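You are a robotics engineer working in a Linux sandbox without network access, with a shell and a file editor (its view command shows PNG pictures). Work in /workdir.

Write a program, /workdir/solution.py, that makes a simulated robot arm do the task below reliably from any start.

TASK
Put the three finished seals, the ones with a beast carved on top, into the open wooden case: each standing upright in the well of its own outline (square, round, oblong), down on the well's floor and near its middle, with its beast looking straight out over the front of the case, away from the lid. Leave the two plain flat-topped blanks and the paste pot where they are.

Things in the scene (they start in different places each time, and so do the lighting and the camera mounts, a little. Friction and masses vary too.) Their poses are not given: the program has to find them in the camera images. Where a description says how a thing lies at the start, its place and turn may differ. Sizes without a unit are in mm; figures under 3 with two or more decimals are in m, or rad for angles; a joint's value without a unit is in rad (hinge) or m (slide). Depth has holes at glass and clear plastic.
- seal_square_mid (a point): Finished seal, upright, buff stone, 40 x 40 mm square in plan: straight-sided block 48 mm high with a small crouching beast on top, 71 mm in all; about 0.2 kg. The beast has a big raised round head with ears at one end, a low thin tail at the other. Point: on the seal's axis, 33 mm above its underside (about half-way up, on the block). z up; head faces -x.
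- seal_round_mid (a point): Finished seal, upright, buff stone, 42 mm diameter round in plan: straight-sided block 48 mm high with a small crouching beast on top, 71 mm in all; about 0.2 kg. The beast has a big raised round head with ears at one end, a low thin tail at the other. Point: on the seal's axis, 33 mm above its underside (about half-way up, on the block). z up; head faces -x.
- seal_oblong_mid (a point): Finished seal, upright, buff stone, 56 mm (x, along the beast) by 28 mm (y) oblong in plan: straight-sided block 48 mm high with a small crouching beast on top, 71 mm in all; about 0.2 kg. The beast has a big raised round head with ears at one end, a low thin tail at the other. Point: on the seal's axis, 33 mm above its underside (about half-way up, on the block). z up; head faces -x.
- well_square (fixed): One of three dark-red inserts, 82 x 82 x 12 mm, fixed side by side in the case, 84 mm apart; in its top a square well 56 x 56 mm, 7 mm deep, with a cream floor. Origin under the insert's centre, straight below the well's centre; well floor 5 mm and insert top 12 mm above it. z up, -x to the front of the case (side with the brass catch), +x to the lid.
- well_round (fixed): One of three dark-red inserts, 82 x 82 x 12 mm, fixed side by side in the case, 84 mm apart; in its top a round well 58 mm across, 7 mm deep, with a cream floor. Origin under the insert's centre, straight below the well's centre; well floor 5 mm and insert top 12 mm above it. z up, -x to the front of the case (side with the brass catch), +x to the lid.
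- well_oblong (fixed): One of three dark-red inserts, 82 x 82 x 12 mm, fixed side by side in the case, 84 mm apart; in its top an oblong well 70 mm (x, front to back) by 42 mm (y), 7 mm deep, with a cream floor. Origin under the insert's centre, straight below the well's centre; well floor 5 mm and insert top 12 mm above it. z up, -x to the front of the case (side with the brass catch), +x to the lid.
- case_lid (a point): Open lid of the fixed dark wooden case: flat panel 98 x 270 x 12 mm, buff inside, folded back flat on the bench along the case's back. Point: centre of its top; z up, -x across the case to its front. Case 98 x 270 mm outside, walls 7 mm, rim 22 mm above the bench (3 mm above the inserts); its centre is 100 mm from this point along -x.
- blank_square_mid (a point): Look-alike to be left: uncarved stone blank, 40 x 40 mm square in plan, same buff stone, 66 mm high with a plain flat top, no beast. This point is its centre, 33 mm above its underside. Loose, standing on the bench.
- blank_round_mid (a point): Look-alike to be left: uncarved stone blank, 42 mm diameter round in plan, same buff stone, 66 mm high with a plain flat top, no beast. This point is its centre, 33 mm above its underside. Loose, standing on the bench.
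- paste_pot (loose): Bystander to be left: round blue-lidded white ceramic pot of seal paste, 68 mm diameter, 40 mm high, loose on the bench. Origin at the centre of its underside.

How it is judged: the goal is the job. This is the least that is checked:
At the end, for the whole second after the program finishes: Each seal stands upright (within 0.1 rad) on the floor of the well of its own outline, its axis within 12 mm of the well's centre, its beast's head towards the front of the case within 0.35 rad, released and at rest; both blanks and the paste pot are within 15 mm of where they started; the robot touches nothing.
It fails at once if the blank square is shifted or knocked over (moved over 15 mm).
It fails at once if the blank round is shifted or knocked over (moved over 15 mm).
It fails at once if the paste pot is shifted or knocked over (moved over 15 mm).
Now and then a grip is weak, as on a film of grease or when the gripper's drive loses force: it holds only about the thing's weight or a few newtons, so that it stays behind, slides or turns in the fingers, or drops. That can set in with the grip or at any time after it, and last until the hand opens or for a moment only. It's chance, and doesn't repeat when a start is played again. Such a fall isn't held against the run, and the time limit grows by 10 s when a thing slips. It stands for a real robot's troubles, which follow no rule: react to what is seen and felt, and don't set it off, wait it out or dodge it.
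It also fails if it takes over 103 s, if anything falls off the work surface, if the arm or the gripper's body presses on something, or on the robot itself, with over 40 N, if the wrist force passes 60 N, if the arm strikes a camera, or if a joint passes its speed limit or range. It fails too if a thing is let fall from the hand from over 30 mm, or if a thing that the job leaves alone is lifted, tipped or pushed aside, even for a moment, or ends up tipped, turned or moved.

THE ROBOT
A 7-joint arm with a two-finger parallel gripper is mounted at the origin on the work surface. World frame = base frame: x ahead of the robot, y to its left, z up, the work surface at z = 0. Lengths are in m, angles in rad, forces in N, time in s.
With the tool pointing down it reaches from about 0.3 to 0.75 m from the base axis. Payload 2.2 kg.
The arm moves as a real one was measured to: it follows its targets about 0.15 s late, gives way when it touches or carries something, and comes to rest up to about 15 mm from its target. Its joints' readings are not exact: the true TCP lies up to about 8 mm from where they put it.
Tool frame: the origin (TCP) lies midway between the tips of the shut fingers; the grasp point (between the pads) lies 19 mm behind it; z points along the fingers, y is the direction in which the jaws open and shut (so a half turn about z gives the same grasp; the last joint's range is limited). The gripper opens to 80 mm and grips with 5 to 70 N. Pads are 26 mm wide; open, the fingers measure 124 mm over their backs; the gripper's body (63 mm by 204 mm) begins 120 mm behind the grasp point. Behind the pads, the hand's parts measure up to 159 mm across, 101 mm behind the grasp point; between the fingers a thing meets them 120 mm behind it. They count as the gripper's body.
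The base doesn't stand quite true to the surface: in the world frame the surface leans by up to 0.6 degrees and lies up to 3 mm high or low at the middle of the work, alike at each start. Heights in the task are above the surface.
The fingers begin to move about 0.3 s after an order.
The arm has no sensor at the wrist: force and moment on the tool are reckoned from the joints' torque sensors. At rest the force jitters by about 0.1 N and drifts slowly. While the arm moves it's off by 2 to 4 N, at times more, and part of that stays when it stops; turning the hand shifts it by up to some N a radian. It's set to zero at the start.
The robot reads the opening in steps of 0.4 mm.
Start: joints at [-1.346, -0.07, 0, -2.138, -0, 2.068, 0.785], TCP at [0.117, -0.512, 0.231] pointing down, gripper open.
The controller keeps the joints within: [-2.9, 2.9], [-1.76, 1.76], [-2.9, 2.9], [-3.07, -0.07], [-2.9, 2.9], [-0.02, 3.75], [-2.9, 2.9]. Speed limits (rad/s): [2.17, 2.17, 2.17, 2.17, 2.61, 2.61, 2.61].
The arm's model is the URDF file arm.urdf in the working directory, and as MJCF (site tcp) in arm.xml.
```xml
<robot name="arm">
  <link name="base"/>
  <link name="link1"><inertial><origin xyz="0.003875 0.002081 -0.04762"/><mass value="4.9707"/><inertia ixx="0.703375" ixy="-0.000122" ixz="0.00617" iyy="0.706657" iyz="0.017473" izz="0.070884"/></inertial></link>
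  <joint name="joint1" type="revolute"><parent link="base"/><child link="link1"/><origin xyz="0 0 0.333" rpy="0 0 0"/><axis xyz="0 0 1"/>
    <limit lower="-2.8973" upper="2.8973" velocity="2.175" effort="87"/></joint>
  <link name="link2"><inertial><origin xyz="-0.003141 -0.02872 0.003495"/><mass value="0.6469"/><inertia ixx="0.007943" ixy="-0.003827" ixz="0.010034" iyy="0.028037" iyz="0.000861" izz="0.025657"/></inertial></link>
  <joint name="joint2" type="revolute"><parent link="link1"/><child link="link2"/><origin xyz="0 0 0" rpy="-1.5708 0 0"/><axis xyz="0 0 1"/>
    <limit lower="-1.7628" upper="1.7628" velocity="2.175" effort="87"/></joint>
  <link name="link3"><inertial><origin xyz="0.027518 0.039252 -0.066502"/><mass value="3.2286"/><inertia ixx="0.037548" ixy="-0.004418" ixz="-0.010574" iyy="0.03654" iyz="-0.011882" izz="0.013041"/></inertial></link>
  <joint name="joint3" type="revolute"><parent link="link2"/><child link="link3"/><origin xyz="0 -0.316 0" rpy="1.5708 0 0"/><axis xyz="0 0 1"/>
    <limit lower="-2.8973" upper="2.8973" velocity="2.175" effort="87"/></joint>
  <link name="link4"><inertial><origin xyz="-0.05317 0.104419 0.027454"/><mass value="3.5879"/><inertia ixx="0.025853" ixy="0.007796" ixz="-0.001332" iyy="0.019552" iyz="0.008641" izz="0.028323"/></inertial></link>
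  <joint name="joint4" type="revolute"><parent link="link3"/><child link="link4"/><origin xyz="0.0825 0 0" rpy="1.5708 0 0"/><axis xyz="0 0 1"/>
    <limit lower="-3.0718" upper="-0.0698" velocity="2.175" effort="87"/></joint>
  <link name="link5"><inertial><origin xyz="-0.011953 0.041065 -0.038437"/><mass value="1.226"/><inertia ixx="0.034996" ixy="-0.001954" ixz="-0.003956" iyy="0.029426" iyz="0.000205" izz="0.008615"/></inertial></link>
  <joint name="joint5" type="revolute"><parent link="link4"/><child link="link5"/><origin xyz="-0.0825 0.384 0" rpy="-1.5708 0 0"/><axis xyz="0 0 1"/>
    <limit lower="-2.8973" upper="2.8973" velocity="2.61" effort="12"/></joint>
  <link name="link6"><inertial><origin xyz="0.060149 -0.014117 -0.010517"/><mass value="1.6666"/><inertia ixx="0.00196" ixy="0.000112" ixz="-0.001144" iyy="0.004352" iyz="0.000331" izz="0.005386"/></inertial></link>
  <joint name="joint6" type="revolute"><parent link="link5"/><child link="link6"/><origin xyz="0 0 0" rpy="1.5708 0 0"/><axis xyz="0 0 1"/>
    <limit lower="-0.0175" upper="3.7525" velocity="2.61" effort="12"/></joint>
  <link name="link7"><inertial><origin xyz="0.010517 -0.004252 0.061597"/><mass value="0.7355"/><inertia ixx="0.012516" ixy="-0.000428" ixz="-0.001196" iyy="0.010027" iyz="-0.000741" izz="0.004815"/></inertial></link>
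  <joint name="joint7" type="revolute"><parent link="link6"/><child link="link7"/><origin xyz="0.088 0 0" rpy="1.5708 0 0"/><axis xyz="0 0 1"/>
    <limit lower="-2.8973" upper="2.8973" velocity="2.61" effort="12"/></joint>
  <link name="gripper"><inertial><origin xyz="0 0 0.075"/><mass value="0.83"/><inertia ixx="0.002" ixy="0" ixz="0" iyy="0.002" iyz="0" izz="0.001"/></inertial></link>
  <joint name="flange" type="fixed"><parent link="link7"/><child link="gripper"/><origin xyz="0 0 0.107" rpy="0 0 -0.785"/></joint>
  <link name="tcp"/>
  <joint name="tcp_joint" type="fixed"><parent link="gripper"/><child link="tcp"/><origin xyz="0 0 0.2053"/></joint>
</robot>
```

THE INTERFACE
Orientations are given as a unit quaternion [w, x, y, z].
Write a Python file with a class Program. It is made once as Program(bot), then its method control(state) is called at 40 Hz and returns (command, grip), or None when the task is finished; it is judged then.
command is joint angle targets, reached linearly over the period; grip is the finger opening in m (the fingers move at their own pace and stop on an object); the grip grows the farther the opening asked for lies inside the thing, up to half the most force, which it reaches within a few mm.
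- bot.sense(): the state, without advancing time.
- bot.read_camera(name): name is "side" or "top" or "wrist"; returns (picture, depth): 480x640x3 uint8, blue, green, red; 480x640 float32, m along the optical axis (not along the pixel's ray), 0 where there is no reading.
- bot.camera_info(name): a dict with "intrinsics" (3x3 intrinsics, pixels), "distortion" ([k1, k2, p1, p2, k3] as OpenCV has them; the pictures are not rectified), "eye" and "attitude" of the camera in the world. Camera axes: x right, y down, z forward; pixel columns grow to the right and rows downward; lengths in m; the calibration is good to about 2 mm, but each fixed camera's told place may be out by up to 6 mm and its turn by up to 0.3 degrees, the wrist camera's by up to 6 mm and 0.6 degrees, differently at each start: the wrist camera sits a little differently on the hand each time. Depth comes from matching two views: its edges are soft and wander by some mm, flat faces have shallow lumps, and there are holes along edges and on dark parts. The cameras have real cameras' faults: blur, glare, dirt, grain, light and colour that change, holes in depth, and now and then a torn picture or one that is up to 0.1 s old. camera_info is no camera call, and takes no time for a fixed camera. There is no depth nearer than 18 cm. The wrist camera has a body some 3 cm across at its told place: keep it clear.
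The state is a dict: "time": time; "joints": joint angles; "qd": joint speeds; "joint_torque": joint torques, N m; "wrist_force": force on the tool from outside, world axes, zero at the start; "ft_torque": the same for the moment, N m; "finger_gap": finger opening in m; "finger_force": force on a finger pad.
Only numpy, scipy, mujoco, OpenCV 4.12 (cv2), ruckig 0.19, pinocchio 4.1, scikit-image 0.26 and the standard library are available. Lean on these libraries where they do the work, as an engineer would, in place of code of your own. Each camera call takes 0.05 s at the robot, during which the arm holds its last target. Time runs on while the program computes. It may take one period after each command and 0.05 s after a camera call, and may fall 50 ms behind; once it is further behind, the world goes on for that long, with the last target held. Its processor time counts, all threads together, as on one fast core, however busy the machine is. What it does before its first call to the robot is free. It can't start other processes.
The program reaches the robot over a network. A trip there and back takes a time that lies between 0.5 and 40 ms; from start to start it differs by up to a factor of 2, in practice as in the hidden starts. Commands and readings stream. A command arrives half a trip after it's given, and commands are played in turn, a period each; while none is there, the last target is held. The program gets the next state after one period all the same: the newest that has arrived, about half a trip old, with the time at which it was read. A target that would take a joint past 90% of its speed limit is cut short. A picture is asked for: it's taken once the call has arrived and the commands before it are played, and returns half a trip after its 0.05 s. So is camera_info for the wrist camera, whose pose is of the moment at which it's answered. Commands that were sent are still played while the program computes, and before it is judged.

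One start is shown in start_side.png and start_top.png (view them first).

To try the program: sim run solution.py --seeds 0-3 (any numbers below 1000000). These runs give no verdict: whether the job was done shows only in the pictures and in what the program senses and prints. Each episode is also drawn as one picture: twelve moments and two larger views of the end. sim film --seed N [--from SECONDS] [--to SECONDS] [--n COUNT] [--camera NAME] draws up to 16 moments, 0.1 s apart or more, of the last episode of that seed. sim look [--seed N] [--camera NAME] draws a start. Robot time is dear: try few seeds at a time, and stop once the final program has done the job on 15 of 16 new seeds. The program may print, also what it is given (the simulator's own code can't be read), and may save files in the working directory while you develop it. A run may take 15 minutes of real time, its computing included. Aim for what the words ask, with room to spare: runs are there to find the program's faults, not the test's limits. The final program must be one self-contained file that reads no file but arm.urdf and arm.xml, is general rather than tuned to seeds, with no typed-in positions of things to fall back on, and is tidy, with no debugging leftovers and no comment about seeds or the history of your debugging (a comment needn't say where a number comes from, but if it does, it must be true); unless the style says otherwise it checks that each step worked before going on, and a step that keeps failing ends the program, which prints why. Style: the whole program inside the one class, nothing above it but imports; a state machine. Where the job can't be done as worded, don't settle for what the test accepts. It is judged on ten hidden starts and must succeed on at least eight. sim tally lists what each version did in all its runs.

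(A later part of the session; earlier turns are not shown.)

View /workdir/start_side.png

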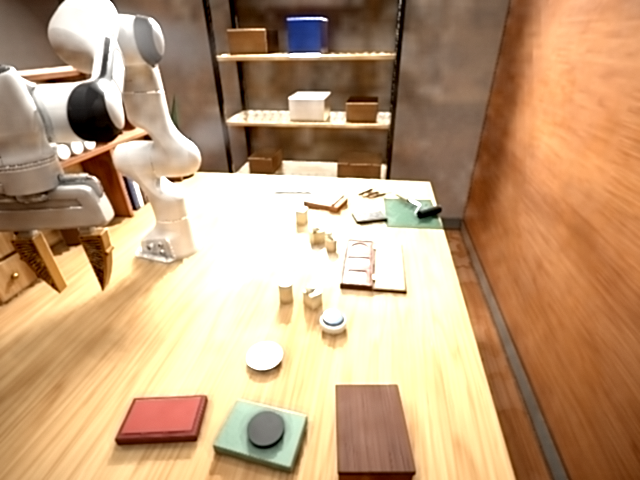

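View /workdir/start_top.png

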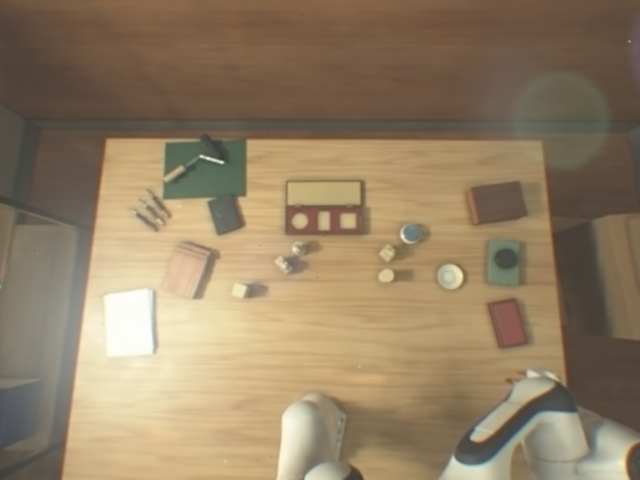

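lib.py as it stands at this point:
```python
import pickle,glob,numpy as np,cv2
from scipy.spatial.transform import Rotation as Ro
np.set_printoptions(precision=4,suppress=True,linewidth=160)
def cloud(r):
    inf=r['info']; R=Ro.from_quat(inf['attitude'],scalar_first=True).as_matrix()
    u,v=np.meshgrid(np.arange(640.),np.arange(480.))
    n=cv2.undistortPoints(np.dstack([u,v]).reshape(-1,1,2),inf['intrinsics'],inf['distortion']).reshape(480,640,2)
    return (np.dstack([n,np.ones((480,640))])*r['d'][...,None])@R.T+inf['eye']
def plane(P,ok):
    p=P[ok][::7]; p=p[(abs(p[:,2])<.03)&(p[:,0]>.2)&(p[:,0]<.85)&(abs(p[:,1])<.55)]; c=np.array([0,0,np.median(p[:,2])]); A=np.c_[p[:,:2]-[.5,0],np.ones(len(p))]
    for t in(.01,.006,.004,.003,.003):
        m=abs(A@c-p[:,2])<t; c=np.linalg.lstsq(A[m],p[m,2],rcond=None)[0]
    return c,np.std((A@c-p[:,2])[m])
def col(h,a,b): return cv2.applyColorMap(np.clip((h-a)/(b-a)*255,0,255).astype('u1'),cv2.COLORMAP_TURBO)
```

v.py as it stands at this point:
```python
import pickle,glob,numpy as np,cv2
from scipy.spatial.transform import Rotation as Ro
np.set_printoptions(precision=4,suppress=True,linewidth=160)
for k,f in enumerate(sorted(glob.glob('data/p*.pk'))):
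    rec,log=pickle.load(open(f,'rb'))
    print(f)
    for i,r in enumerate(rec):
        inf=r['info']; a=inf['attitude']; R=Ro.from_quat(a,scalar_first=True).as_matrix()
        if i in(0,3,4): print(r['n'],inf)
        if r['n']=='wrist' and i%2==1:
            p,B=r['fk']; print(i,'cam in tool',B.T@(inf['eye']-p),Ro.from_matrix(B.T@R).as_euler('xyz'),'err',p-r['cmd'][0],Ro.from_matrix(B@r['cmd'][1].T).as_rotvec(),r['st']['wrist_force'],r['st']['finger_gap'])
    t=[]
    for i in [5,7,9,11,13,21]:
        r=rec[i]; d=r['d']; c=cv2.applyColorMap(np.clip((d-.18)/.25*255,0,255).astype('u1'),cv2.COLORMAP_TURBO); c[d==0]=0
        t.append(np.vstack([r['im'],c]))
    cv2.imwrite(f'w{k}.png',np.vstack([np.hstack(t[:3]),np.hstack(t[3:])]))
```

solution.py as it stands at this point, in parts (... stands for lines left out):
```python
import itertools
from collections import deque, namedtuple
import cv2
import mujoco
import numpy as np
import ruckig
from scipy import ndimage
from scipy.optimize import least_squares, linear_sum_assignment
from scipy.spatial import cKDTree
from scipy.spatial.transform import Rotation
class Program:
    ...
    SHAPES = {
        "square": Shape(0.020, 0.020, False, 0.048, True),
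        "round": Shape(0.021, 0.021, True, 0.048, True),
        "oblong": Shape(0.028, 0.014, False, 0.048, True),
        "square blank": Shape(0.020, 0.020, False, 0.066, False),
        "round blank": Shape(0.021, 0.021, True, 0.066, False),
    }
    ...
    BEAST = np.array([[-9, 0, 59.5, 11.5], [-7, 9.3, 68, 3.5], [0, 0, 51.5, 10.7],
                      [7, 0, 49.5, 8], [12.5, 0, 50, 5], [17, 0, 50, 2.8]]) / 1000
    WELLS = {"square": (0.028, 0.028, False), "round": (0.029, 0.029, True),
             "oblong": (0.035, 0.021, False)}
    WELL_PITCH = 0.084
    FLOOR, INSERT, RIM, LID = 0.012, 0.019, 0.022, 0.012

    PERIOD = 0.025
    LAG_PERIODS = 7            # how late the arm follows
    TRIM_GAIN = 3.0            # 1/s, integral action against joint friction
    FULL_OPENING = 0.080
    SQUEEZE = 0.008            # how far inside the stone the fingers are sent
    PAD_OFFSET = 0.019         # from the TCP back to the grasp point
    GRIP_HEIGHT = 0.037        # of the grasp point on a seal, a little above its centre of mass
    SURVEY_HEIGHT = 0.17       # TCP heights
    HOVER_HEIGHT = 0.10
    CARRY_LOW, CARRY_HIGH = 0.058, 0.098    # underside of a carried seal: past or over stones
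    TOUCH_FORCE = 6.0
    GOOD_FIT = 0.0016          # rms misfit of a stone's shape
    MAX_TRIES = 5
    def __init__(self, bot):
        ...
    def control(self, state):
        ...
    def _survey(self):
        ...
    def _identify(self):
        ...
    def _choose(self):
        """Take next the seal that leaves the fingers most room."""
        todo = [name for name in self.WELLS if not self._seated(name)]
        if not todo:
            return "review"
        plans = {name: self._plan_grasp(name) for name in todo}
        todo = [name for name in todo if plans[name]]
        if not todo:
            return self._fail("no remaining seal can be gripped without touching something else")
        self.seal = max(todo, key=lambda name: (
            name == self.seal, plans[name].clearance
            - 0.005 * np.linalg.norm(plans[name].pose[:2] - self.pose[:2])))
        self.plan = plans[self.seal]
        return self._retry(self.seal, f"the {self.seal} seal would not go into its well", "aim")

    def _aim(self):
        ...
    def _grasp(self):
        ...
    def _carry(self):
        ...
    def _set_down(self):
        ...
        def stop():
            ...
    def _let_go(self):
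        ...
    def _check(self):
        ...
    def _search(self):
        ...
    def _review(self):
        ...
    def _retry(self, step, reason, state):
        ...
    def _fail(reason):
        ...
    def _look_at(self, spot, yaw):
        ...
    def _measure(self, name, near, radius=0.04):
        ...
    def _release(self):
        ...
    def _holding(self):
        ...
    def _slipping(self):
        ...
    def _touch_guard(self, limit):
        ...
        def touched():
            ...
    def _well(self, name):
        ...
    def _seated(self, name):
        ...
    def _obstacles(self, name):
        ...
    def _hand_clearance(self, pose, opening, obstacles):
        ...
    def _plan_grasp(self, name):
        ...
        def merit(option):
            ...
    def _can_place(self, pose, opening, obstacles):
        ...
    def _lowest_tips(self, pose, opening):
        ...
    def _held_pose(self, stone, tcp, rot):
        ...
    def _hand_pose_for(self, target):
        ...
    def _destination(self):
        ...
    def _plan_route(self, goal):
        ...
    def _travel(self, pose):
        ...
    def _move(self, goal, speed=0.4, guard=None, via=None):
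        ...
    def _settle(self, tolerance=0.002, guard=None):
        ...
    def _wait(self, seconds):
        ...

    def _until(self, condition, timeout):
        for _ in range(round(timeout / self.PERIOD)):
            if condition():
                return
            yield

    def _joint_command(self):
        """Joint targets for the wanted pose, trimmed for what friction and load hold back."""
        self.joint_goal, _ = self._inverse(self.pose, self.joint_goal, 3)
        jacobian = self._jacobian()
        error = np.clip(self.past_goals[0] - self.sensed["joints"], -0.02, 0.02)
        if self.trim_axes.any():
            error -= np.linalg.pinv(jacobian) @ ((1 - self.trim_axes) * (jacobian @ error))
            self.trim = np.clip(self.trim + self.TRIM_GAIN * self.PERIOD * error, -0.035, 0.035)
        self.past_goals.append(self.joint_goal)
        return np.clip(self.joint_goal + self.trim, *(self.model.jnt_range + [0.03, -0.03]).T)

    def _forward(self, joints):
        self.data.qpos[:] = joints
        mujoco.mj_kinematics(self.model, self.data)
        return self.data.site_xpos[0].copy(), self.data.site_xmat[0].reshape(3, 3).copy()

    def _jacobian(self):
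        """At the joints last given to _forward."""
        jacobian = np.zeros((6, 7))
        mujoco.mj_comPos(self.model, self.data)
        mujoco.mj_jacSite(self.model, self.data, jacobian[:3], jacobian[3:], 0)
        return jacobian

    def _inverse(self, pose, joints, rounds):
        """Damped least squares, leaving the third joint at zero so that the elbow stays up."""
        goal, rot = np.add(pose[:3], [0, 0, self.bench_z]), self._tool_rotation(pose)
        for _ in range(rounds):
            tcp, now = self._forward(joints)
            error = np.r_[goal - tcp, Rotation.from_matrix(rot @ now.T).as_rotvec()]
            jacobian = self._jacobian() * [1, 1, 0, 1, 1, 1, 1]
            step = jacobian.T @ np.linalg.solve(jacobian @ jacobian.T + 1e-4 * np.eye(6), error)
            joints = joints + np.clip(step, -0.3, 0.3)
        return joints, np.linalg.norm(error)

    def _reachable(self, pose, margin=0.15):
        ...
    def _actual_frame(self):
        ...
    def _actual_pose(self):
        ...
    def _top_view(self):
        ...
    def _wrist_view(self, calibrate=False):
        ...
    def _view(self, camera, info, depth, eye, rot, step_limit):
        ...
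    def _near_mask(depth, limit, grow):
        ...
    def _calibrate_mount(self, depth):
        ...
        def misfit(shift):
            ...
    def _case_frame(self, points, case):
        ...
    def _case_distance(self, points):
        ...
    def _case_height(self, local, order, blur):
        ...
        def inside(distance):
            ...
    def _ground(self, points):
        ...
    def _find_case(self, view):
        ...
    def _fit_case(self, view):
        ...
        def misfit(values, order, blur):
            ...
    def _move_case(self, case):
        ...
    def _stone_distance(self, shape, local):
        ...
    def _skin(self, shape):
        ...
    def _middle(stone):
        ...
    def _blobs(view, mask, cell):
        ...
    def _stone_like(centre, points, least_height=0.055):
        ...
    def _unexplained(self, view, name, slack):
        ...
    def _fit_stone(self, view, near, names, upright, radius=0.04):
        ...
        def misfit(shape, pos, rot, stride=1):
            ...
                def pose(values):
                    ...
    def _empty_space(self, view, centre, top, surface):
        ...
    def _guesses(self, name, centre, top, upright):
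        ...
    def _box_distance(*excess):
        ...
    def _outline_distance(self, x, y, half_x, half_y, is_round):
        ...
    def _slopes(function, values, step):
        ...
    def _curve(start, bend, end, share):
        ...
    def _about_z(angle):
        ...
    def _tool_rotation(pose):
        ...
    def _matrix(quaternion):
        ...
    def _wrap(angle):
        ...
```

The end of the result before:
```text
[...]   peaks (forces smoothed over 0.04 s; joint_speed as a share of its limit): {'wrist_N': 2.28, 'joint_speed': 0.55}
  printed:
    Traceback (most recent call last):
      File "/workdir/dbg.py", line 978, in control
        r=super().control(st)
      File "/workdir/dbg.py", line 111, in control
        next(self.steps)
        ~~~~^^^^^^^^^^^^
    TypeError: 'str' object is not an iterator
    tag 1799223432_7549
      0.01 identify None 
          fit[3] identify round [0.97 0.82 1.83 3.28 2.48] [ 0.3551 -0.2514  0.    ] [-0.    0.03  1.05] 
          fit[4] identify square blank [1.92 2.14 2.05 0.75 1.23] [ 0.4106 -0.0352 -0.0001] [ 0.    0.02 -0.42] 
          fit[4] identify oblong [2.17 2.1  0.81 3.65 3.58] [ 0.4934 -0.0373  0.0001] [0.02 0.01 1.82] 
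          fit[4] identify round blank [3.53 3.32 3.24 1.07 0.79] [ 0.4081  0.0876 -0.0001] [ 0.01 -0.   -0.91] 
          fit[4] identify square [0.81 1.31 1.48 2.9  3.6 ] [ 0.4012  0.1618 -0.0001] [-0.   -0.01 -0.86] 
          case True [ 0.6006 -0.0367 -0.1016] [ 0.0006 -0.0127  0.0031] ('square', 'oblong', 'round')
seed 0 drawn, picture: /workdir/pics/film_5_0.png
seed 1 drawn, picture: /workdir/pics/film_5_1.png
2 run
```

```bash
cd /workdir; python - <<'E'
s=open('solution.py').read()
s=s.replace('''fingers most room."""
''','''fingers most room."""
        yield
''')
open('solution.py','w').write(s)
E
wc solution.py; cat solution.py wrap.txt > dbg.py; sim run dbg.py --seeds 0-1
```

```text
  945  5136 47826 solution.py
seed 0: ran (71.16 s, 2.34 s of it while the program computed)
  peaks (forces smoothed over 0.04 s; joint_speed as a share of its limit): {'wrist_N': 5.56, 'joint_speed': 0.74}
  printed:
    tag 1799223473_9547
      0.01 identify None 
          fit[3] identify square [0.91 1.07 1.88 3.13 2.95] [ 0.3779 -0.2318 -0.0001] [ 0.    0.01 -1.77] 
          fit[4] identify oblong [2.22 2.31 0.95 2.79 2.95] [ 0.5405 -0.3948  0.0002] [0.02 0.02 0.71] 
          fit[5] identify round blank [3.86 2.18 3.92 0.91 0.71] [ 0.4498  0.0191 -0.    ] [0.01 0.01 2.43] 
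          fit[6] identify round [0.94 0.73 1.69 3.23 2.59] [0.5642 0.2296 0.0001] [-0.    0.02 -0.51] 
          fit[7] identify square blank [2.03 2.74 3.91 0.8  0.85] [ 0.4579  0.2907 -0.0001] [-0.01  0.   -1.18] 
          case True [ 0.5428 -0.1551  0.2035] [-0.0172 -0.0031 -0.0059] ('square', 'round', 'oblong')
     13.75 choose None 
     13.95 aim square 
          fit[9] aim square [0.72] [ 0.3807 -0.2323  0.0001] [-0.01  0.01 -1.75] 
          fit[10] aim square [0.81] [ 0.3816 -0.2341 -0.0002] [-0.   -0.01 -1.75] 
     17.84 grasp square [ 0.3818 -0.2337  0.0178 -1.752   0.    ] w 0.04 open 0.062 clear 0.0110 turn 0.00 lean 0.00
          route [ 0.3818 -0.2337] (array([ 0.4711, -0.2355]), 0.058) [ 0.5604 -0.2372]
     21.68 carry square in hand [-0.0005  0.      0.0181] gap 0.0384 f 35.0
     25.55 set_down square 
          release: z 0.0295 vs goal [ 0.0013 -0.0003 -0.0005] F [-6.4 -2.7  1.7] gap 0.0384 35.0
          fit[12] check square [0.76] [ 0.5593 -0.2396  0.0118] [-0.01  0.    0.2 ] WELL off [-1.3 -2.2 -0.2] yaw [-0.009  0.003 -0.002]
     30.57 choose square 
     30.70 aim oblong 
          fit[13] aim oblong [0.73] [ 0.544 -0.396  0.   ] [-0.01  0.    0.74] 
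     32.90 grasp oblong [ 0.5437 -0.3957  0.018   0.7445  0.    ] w 0.028 open 0.050 clear 0.0110 turn 0.00 lean 0.00
          route [ 0.5437 -0.3957] (array([ 0.36  , -0.2091]), 0.058) [ 0.5263 -0.0726]
     37.77 carry oblong in hand [-0.0003 -0.      0.018 ] gap 0.0262 f 35.0
     43.02 set_down oblong 
          release: z 0.0297 vs goal [ 0.0014 -0.0001 -0.0002] F [-7.3 -3.2  2.7] gap 0.0262 35.0
          fit[15] check oblong [0.77] [ 0.5342 -0.0719  0.0119] [-0.    0.    0.16] WELL off [ 3.2 -0.7 -0.1] yaw [-0.003  0.004 -0.05 ]
     47.98 choose oblong 
     48.14 aim round 
          fit[16] aim round [0.78] [ 0.5655  0.2288 -0.0002] [-0.    0.   -0.54] 
     50.64 grasp round [ 0.5657  0.2289  0.0178 -0.5408  0.    ] w 0.042 open 0.064 clear 0.0110 turn 0.00 lean 0.00
          route [0.5657 0.2289] (array([ 0.7575, -0.1374]), 0.058) [ 0.5494 -0.1538]
     55.08 carry round in hand [-0.0012  0.      0.0179] gap 0.0395 f 35.0
     61.62 set_down round 
          release: z 0.03 vs goal [0.0001 0.0004 0.    ] F [-6.9 -2.8  3.4] gap 0.0395 35.0
          fit[18] check round [0.75] [ 0.5482 -0.1567  0.0119] [-0.01  0.02  0.23] WELL off [ 1.5 -2.7 -0.1] yaw [-0.011  0.016  0.025]
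     67.49 choose round 
     67.63 review round 
          fit[19] review square [0.76] [ 0.5585 -0.239   0.0119] [-0.01  0.01  0.24] WELL off [-2.8 -2.1 -0.1] yaw [-0.011  0.013  0.039]
          fit[20] review round [0.78] [ 0.5453 -0.1559  0.0119] [-0.    0.03  0.25] WELL off [ 1.3 -2.4 -0.1] yaw [-0.004  0.029  0.049]
          fit[21] review oblong [0.81] [ 0.5296 -0.071   0.0119] [0.   0.01 0.19] WELL off [ 3.1  0.  -0.1] yaw [ 0.004  0.007 -0.014]
    All three seals stand in their wells.
     69.38 done oblong 
    mount [ 0.0026 -0.0024  0.0039] {'square': 1, 'aim': 1, 'oblong': 1, 'round': 1}
seed 1: ran (61.87 s, 2.21 s of it while the program computed)
  peaks (forces smoothed over 0.04 s; joint_speed as a share of its limit): {'wrist_N': 4.99, 'joint_speed': 0.71}
  printed:
    tag 1799223473_9546
      0.01 identify None 
          fit[3] identify round [1.02 0.87 1.77 2.8  2.47] [ 0.3546 -0.2515  0.0002] [0.01 0.03 1.09] 
          fit[4] identify square blank [1.88 2.09 2.22 0.72 1.2 ] [ 0.4104 -0.0354 -0.0002] [ 0.    0.02 -0.49] 
          fit[4] identify oblong [2.2  2.15 0.77 3.05 3.13] [ 0.494  -0.0366 -0.0002] [ 0.   -0.    1.85] 
          fit[4] identify round blank [3.49 3.36 3.29 1.06 0.78] [ 0.4082  0.0856 -0.0001] [-0.02 -0.01  0.25] 
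          fit[4] identify square [0.93 1.46 1.59 3.08 3.52] [ 0.4019  0.1609 -0.0002] [-0.   -0.02 -0.87] 
          case True [ 0.6013 -0.0366 -0.0996] [ 0.0013 -0.0126  0.0051] ('square', 'oblong', 'round')
      6.68 choose None 
      6.88 aim oblong 
          fit[6] aim oblong [0.8] [ 0.4927 -0.0382  0.0001] [0.01 0.   1.87] 
      8.28 grasp oblong [ 0.493  -0.038   0.0181  0.2963  0.    ] w 0.056 open 0.078 clear 0.0110 turn 4.71 lean 0.00
          route [ 0.493 -0.038] (array([ 0.597 , -0.0385]), 0.058) [ 0.6011 -0.039 ]
     12.12 carry oblong in hand [-0.0027 -0.      0.0178] gap 0.0540 f 35.0
     15.15 set_down oblong 
          release: z 0.0303 vs goal [0.     0.0003 0.0005] F [-1.4  1.9  4. ] gap 0.054 35.0
          fit[8] check oblong [0.76] [ 0.6005 -0.0385  0.0119] [-0.01  0.   -0.08] WELL off [-2.5 -2.8 -0.1] yaw [-0.007  0.005  0.017]
     20.31 choose oblong 
     20.44 aim square 
          fit[9] aim square [0.75] [ 0.405   0.1632 -0.0002] [-0.   -0.01 -0.9 ] 
     22.92 grasp square [ 0.4048  0.1635  0.0178 -0.8988  0.    ] w 0.04 open 0.062 clear 0.0110 turn 0.00 lean 0.00
          route [0.4048 0.1635] (array([0.5252, 0.2219]), 0.098) [ 0.5955 -0.1196]
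     27.46 carry square in hand [-0.0004  0.      0.0181] gap 0.0384 f 35.0
     33.96 set_down square 
          release: z 0.0291 vs goal [ 0.0003 -0.0001 -0.001 ] F [0.3 4.8 4.1] gap 0.038 35.0
          fit[11] check square [0.74] [ 0.5915 -0.123   0.0116] [-0.01  0.01 -0.12] WELL off [ 0.5 -3.2 -0.4] yaw [-0.006  0.007 -0.023]
     40.49 choose square 
     40.66 aim round 
          fit[12] aim round [0.76] [ 0.3595 -0.2511 -0.0001] [0.   0.01 1.03] 
     43.31 grasp round [ 0.3598 -0.2508  0.0179  1.0308  0.    ] w 0.042 open 0.064 clear 0.0110 turn 0.00 lean 0.00
          route [ 0.3598 -0.2508] (array([0.5587, 0.0983]), 0.058) [0.6075 0.0474]
     47.48 carry round in hand [-0.0003 -0.      0.0181] gap 0.0395 f 35.0
     53.18 set_down round 
          release: z 0.0298 vs goal [ 0.0004  0.0002 -0.0003] F [0.8 5.  2.9] gap 0.0395 35.0
          fit[14] check round [0.76] [0.6156 0.0465 0.0119] [-0.    0.01 -0.11] WELL off [ 2.5 -0.2 -0.1] yaw [-0.003  0.008 -0.017]
     58.12 choose round 
     58.27 review round 
          fit[15] review square [0.74] [ 0.5926 -0.1236  0.0117] [-0.01  0.01 -0.12] WELL off [-0.4 -3.8 -0.3] yaw [-0.005  0.006 -0.021]
          fit[16] review round [0.79] [0.6114 0.0483 0.0121] [ 0.01  0.01 -0.05] WELL off [1.5 1.  0.1] yaw [0.015 0.015 0.045]
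          fit[17] review oblong [0.9] [ 0.5987 -0.0396  0.0121] [-0.01  0.01 -0.11] WELL off [-2.4 -3.7  0.1] yaw [-0.01   0.008 -0.01 ]
    All three seals stand in their wells.
     60.04 done oblong 
    mount [0.0018 0.0038 0.0021] {'oblong': 1, 'square': 1, 'round': 1}
seed 0 drawn, picture: /workdir/pics/film_7_0.png
seed 1 drawn, picture: /workdir/pics/film_7_1.png
2 run
```

View /workdir/pics/film_7_1.png

```bash
cd /workdir; cat > tr.py <<'E'
from lib import *
import sys
pics,tr=pickle.load(open(f'data/r{sys.argv[1]}.pk','rb'))
a,b=float(sys.argv[2]),float(sys.argv[3])
tr=[x for x in tr if a<=x[0]['time']<=b]
t=np.array([x[0]['time'] for x in tr]); P=np.array([x[2] for x in tr]); A=np.array([x[3][0] for x in tr]); F=np.array([x[0]['wrist_force'] for x in tr])
from solution import Program
E=np.array([Ro.from_matrix(x[3][1]@Program._tool_rotation(x[2]).T).as_rotvec() for x in tr])
W=1800;H=220;im=np.full((5*H,W,3),255,'u1');X=(t-a)/(b-a)*W
def pl(k,Y,unit,name,c=.5):
    y0=int(k*H+H*c)
    for j in range(-10,11):
        if k*H<y0+j*20<k*H+H: cv2.line(im,(0,y0+j*20),(W,y0+j*20),(235,235,235) if j else (150,150,150))
    for j in range(Y.shape[1]): cv2.polylines(im,[np.c_[X,np.clip(y0-Y[:,j]/unit*20,k*H,k*H+H)].astype('i4')],0,[(0,0,255),(0,160,0),(255,0,0)][j])
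    cv2.putText(im,f'{name} {unit}/div',(5,k*H+15),0,.5,(0,0,0))
pl(0,np.c_[P[:,2],A[:,2]],.012,'z',.95); pl(1,A-P[:,:3],.002,'pos err'); pl(2,E,.01,'rot err'); pl(3,F,2,'F')
pl(4,np.array([[x[0]['finger_gap']*1000,x[0]['finger_force'],x[4]*1000] for x in tr]),10,'gap,force',.95)
for s in range(int(a)+1,int(b)+1): cv2.putText(im,str(s),(int((s-a)/(b-a)*W),5*H-2),0,.4,(0,0,0))
for i in range(1,len(tr)):
    if tr[i][1]!=tr[i-1][1]: cv2.line(im,(int(X[i]),0),(int(X[i]),5*H),(0,0,0)); cv2.putText(im,tr[i][1],(int(X[i]),40),0,.5,(0,0,0))
cv2.imwrite('m.png',im)
E
python tr.py 1799223473_9546 20 43
```

View /workdir/m.png

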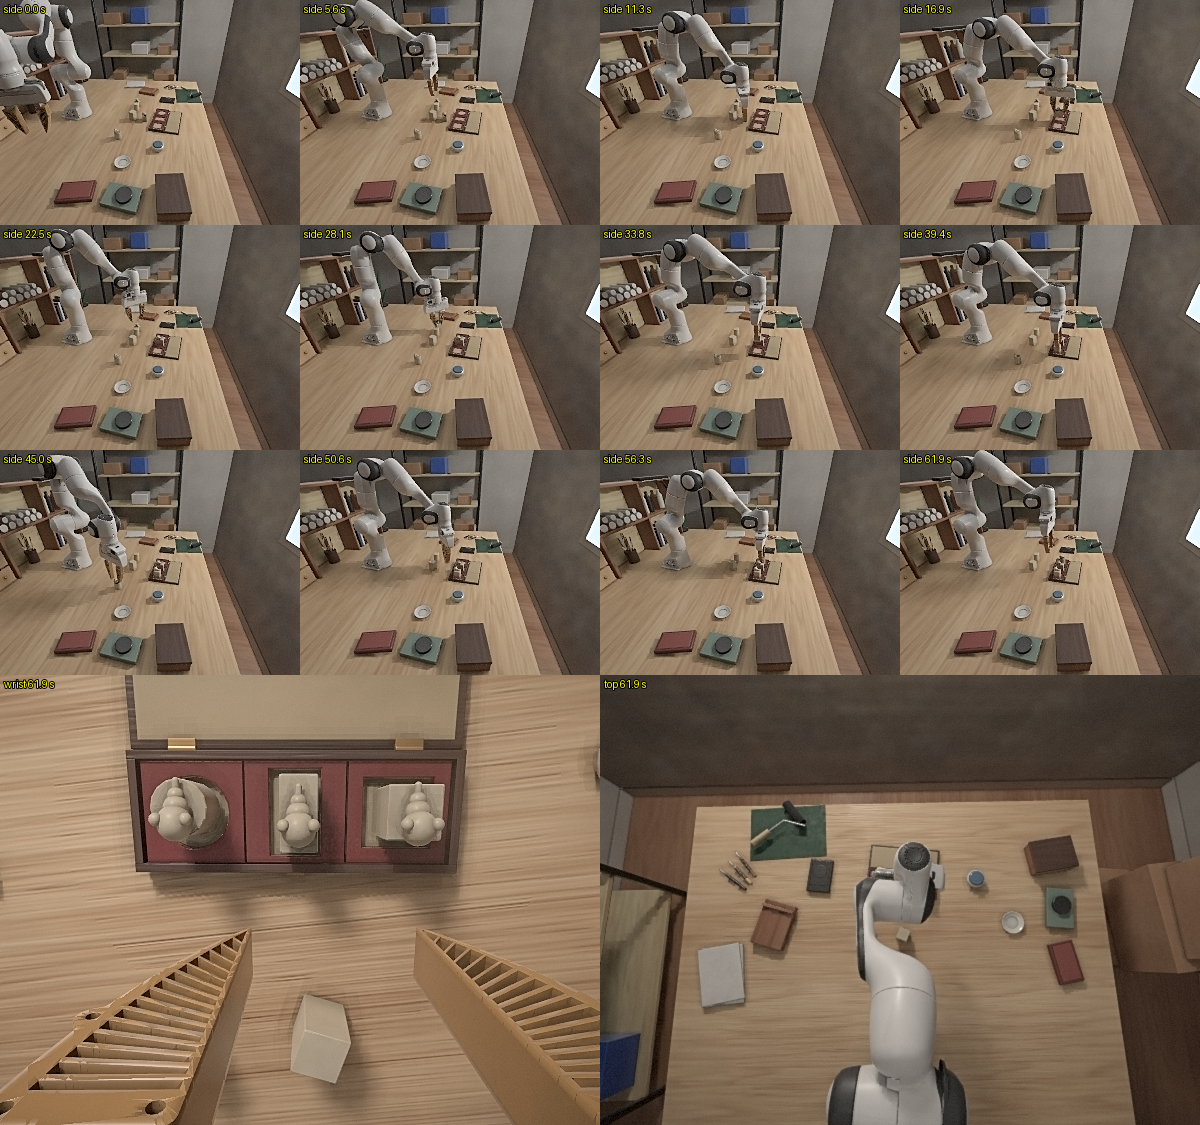

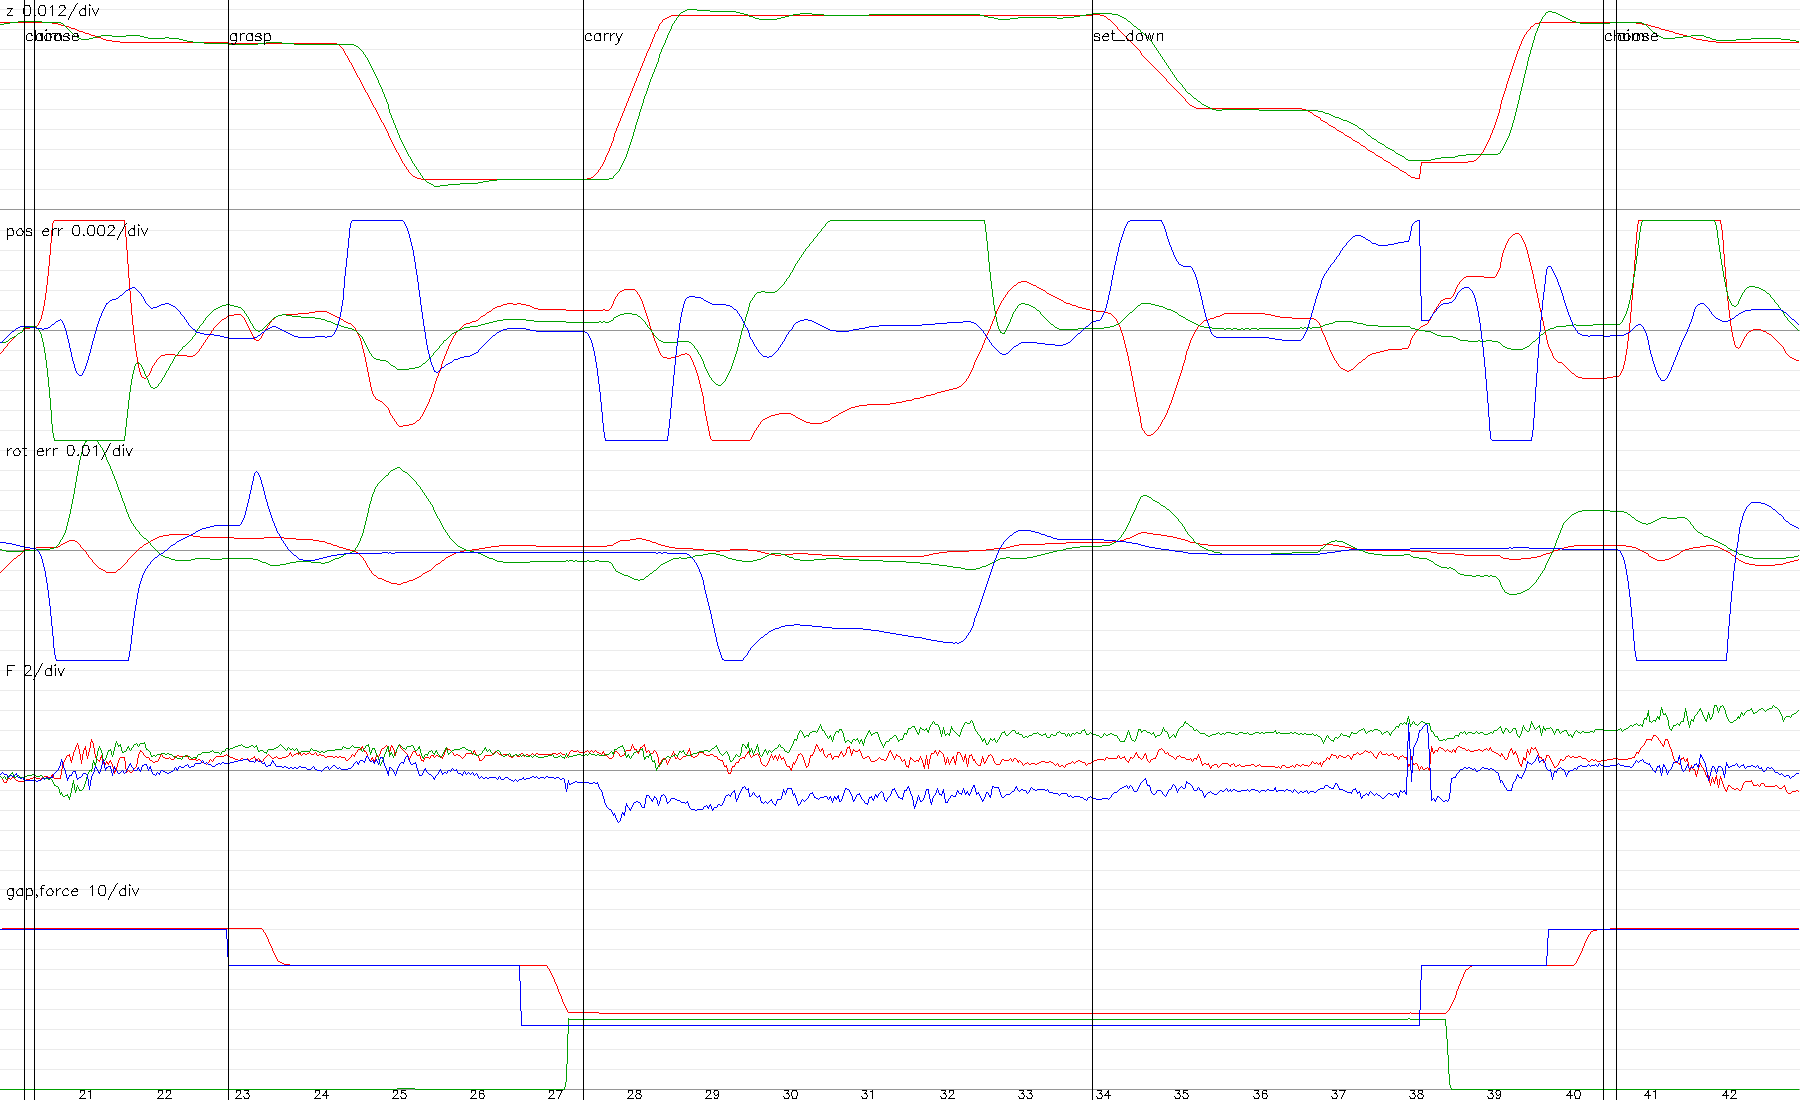

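```bash
cd /workdir; cat > id.py <<'E'
from lib import *
import mujoco
from scipy.signal import savgol_filter as sg
from scipy.optimize import least_squares
from solution import Program
p=Program.__new__(Program); p.model=m=mujoco.MjModel.from_xml_path('arm.xml'); p.data=d=mujoco.MjData(m)
S=[]
rec,log=pickle.load(open(sorted(glob.glob('data/p*.pk'))[0],'rb'))
S.append(([s for s,q in log],np.array([q for s,q in log]),np.ones(len(log),bool)))
for f in glob.glob('data/r1799223473*.pk'):
    pics,tr=pickle.load(open(f,'rb')); q=tr[0][0]['joints']; C=[]
    for x in tr:
        p.bench_z=p._forward(x[0]['joints'])[0][2]-x[3][0][2]; q,_=p._inverse(x[2],q,3); C.append(q+x[5])
    S.append(([x[0] for x in tr],np.array(C),np.array([x[0]['finger_force']<1 for x in tr])))
D=[]
for st,C,ok in S:
    t=np.array([s['time'] for s in st]); Q=np.array([s['joints'] for s in st]); V=np.array([s['qd'] for s in st])
    ok=ok&(np.convolve(np.r_[np.diff(t)>.03,0],np.ones(13),'same')==0)
    A=sg(V,7,2,deriv=1,delta=.025,axis=0); Js=[];T=[];J2=[]
    for q,v,a in zip(Q,V,A):
        d.qpos[:]=q; d.qvel[:]=0; d.qacc[:]=0; mujoco.mj_inverse(m,d); g=d.qfrc_inverse.copy(); d.qvel[:]=v; d.qacc[:]=a; mujoco.mj_inverse(m,d); T.append(d.qfrc_inverse-g)
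        J=np.zeros((6,7)); mujoco.mj_jac(m,d,J[:3],J[3:],d.xpos[8],8); Js.append(J)
        J=np.zeros((6,7)); mujoco.mj_jacSite(m,d,J[:3],J[3:],0); J2.append(J)
    ok&=(abs(V[:,[0,1,3,5,6]])>.02).sum(1)>=3
    D.append((t,Q,V,C,np.array(T),np.array(Js),np.array(J2),ok))
pickle.dump(D,open('data/id.pk','wb'))
Kq=np.array([40,30,50,25,35,25,10.]);Dq=np.array([4,6,5,5,3,2,1.])
def res(x):
    o=[]
    for t,Q,V,C,T,J1,J2,ok in D:
        e=(np.stack([np.interp(t-x[0],t,C[:,j]) for j in range(7)],1)-Q)[ok]; J=(J1+(J2-J1)*x[26])[ok]; v=V[ok]
        K=np.diag(x[12:19])+np.einsum('nij,i,nik->njk',J,np.repeat(x[1:3],3),J); B=np.diag(x[19:26])+np.einsum('nij,i,nik->njk',J,np.repeat(x[3:5],3),J)
        tau=np.einsum('njk,nk->nj',K,e)-np.einsum('njk,nk->nj',B,v)-T[ok]-x[5:12]*np.sign(v)
        tau[abs(v)<.02]=0
        o.append(np.linalg.solve(K,tau[...,None]).ravel()*100)
    return np.r_[np.concatenate(o),(x[12:19]-Kq)*.3,(x[19:26]-Dq)*1,(x[5:12]-.5)*.3]
r=least_squares(res,np.r_[.05,400,10,37,2,np.ones(7)*.5,Kq,Dq,0.2],x_scale='jac',bounds=(0,np.inf)); x=r.x
print('delay',x[0],'kx',x[1:3],'dx',x[3:5],'\nfric',x[5:12],'\nK',x[12:19],'\nD',x[19:26],x[26],np.std(r.fun)/100)
E
python id.py
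```

```text
delay 0.10256216422243399 kx [633.3298   7.6462] dx [29.329  1.024] 
fric [0.8964 1.0477 0.8275 0.814  0.9029 0.9905 0.272 ] 
K [43.7819 34.3352 55.3882 22.0771 35.695  31.4655  6.1037] 
D [5.3186 6.4482 4.7191 5.2615 3.0039 2.3881 0.5845] 0.029248687437656063 0.0028059026528657223
```

```bash
cd /workdir; python - <<'E'
s=open('solution.py').read()
s=s.replace('''    LAG_PERIODS = 7            # how late the arm follows
    TRIM_GAIN = 3.0            # 1/s, integral action against joint friction
''','''    # How the arm follows its targets, fitted to logged motions: springs and dampers at the
    # joints and at the flange, and dry friction in the joints.
    JOINT_STIFFNESS = np.array([44, 34, 55, 22, 36, 31, 6.1])
    JOINT_DAMPING = np.array([5.3, 6.4, 4.7, 5.3, 3.0, 2.4, 0.6])
    JOINT_FRICTION = np.array([0.9, 1.05, 0.83, 0.81, 0.9, 0.99, 0.27])
    FLANGE_STIFFNESS = np.repeat([630, 7.6], 3)
    FLANGE_DAMPING = np.repeat([29, 1.0], 3)
    LAG_PERIODS = 4            # how late it follows once these are fed forward
    TRIM_GAIN = 1.5            # 1/s, integral action on what is left
    PULL_GAIN = 4.0
    FRIC = 0.85
''')
a=s.index("    def _joint_command"); b=s.index("    def _forward")
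s=s[:a]+'''    def _joint_command(self):
        """Joint targets for the wanted pose, led and trimmed for what holds the arm back."""
        self.joint_goal, _ = self._inverse(self.pose, self.joint_goal, 3)
        speed = (self.joint_goal - self.past_goals[-1]) / self.PERIOD
        error = np.clip(self.past_goals[0] - self.sensed["joints"], -0.02, 0.02)
        self.past_goals.append(self.joint_goal)
        tcp, flange = self._jacobian(self.data.site_xpos[0]), self._jacobian(self.data.xpos[-1])
        error -= np.linalg.pinv(tcp) @ ((1 - self.trim_axes) * (tcp @ error))
        self.trim = np.clip(self.trim + self.TRIM_GAIN * self.PERIOD * error, -0.025, 0.025)
        stiffness = np.diag(self.JOINT_STIFFNESS) + flange.T * self.FLANGE_STIFFNESS @ flange
        damping = np.diag(self.JOINT_DAMPING) + flange.T * self.FLANGE_DAMPING @ flange
        friction = self.FRIC * self.JOINT_FRICTION * np.tanh((speed + self.PULL_GAIN * error) / 0.015)
        lead = np.linalg.solve(stiffness, damping @ speed + friction)
        return np.clip(self.joint_goal + lead + self.trim, *(self.model.jnt_range + [0.03, -0.03]).T)

'''+s[b:]
s=s.replace('''    def _jacobian(self):
        """At the joints last given to _forward."""''','''    def _jacobian(self, point):
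        """Of a point on the hand, at the joints last given to _forward."""''')
s=s.replace("mujoco.mj_jacSite(self.model, self.data, jacobian[:3], jacobian[3:], 0)","mujoco.mj_jac(self.model, self.data, jacobian[:3], jacobian[3:], point, self.model.nbody - 1)")
s=s.replace("self._jacobian() * [1","self._jacobian(tcp) * [1")
open('solution.py','w').write(s)
E
cat > osim.py <<'E'
from lib import *
import mujoco,sys
from solution import Program as B
rec,log=pickle.load(open(sorted(glob.glob('data/p*.pk'))[0],'rb'))
class Bot:
    def sense(s): return rec[4]['st']
    def camera_info(s,n): return rec[4]['info']
def run(fs=1,delay=3,**kw):
    p=type('P',(B,),kw)(Bot()); m=mujoco.MjModel.from_xml_path('arm.xml'); m.opt.gravity[:]=0; m.opt.timestep=.0025; m.dof_frictionloss[:]=B.JOINT_FRICTION*fs; m.dof_solimp[:,:2]=.9999; m.dof_solref[:,0]=.005
    d=mujoco.MjData(m); d.qpos[:]=p.joint_goal; out=[]; ph=[0]
    def g():
        for pos in ([.4,.16,.1,-.9,0],[.6,-.1,.1,0.3,0],[.45,-.3,.1,2,0]):
            pos=np.array(pos); ph[0]=0; yield from p._move(pos); ph[0]=1; yield from p._settle()
            ph[0]=0; pos=pos+[.003,-.004,0,0.03,0]; yield from p._move(pos); ph[0]=1; yield from p._settle()
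            ph[0]=2; yield from p._move(pos-[0,0,.08,0,0],.09); ph[0]=3; yield from p._settle(.001)
            ph[0]=2; yield from p._move(pos,.12); ph[0]=3;yield from p._settle()
            ph[0]=4; yield from p._move(pos-[0,0,.05,0,0],.03); ph[0]=2;yield from p._move(pos,.12)
    p.steps=g(); cm=[p.joint_goal]*(delay+2); J=np.zeros((6,7))
    while True:
        r=p.control(dict(joints=d.qpos.copy(),qd=d.qvel.copy()))
        if r is None: break
        cm.append(r[0]); out.append((ph[0],*(p._actual_pose()-p.pose)[:3],abs(d.qvel).max()))
        for k in range(10):
            c=cm[-delay-2]+(cm[-delay-1]-cm[-delay-2])*(k+1)/10; mujoco.mj_step1(m,d); mujoco.mj_jac(m,d,J[:3],J[3:],d.xpos[8],8); e=c-d.qpos
            d.qfrc_applied[:]=B.JOINT_STIFFNESS*e-B.JOINT_DAMPING*d.qvel+J.T@(B.FLANGE_STIFFNESS*(J@e)-B.FLANGE_DAMPING*(J@d.qvel))+d.qfrc_bias; mujoco.mj_step2(m,d)
    o=np.array(out); lat=np.hypot(o[:,1],o[:,2])*1000
    print(fs,delay,kw,'T',len(o)/40,'settle',(o[:,0]==1).sum()/240,(o[:,0]==3).sum()/240,'lat fast %.1f slow %.1f'%(lat[o[:,0]==2].max(),lat[o[:,0]==4].max()),'vmax %.2f'%o[:,4].max())
for kw in [dict(),dict(PULL_GAIN=0),dict(PULL_GAIN=2),dict(PULL_GAIN=8),dict(TRIM_GAIN=.7),dict(TRIM_GAIN=3),dict(FRIC=1),dict(FRIC=.7),dict(LAG_PERIODS=5),dict(LAG_PERIODS=6)]:
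    run(**kw)
run(.8);run(1.2);run(1,1)
E
OMP_NUM_THREADS=1 python osim.py
```

```text
1 3 {} T 30.65 settle 0.4666666666666667 0.9958333333333333 lat fast 3.1 slow 1.9 vmax 2.02
1 3 {'PULL_GAIN': 0} T 32.275 settle 0.6208333333333333 1.1125 lat fast 4.7 slow 3.7 vmax 2.02
1 3 {'PULL_GAIN': 2} T 31.05 settle 0.5208333333333334 1.0083333333333333 lat fast 3.1 slow 2.6 vmax 2.02
1 3 {'PULL_GAIN': 8} T 29.35 settle 0.4125 0.8333333333333334 lat fast 2.6 slow 1.4 vmax 2.02
1 3 {'TRIM_GAIN': 0.7} T 30.05 settle 0.43333333333333335 0.9291666666666667 lat fast 2.6 slow 1.9 vmax 2.01
1 3 {'TRIM_GAIN': 3} T 29.9 settle 0.5875 0.75 lat fast 4.2 slow 2.9 vmax 2.06
1 3 {'FRIC': 1} T 30.025 settle 0.5208333333333334 0.8375 lat fast 3.6 slow 1.3 vmax 2.02
1 3 {'FRIC': 0.7} T 29.05 settle 0.4083333333333333 0.7875 lat fast 3.2 slow 2.1 vmax 2.02
1 3 {'LAG_PERIODS': 5} T 31.625 settle 0.6541666666666667 0.9708333333333333 lat fast 3.0 slow 1.2 vmax 1.97
1 3 {'LAG_PERIODS': 6} T 32.45 settle 0.675 1.0875 lat fast 2.2 slow 1.0 vmax 1.96
0.8 3 {} T 28.5 settle 0.5375 0.5666666666666667 lat fast 2.7 slow 1.3 vmax 2.02
1.2 3 {} T 29.45 settle 0.5208333333333334 0.7416666666666667 lat fast 3.7 slow 3.0 vmax 2.00
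1 1 {} T 32.225 settle 0.75 0.975 lat fast 2.2 slow 1.0 vmax 1.96
```

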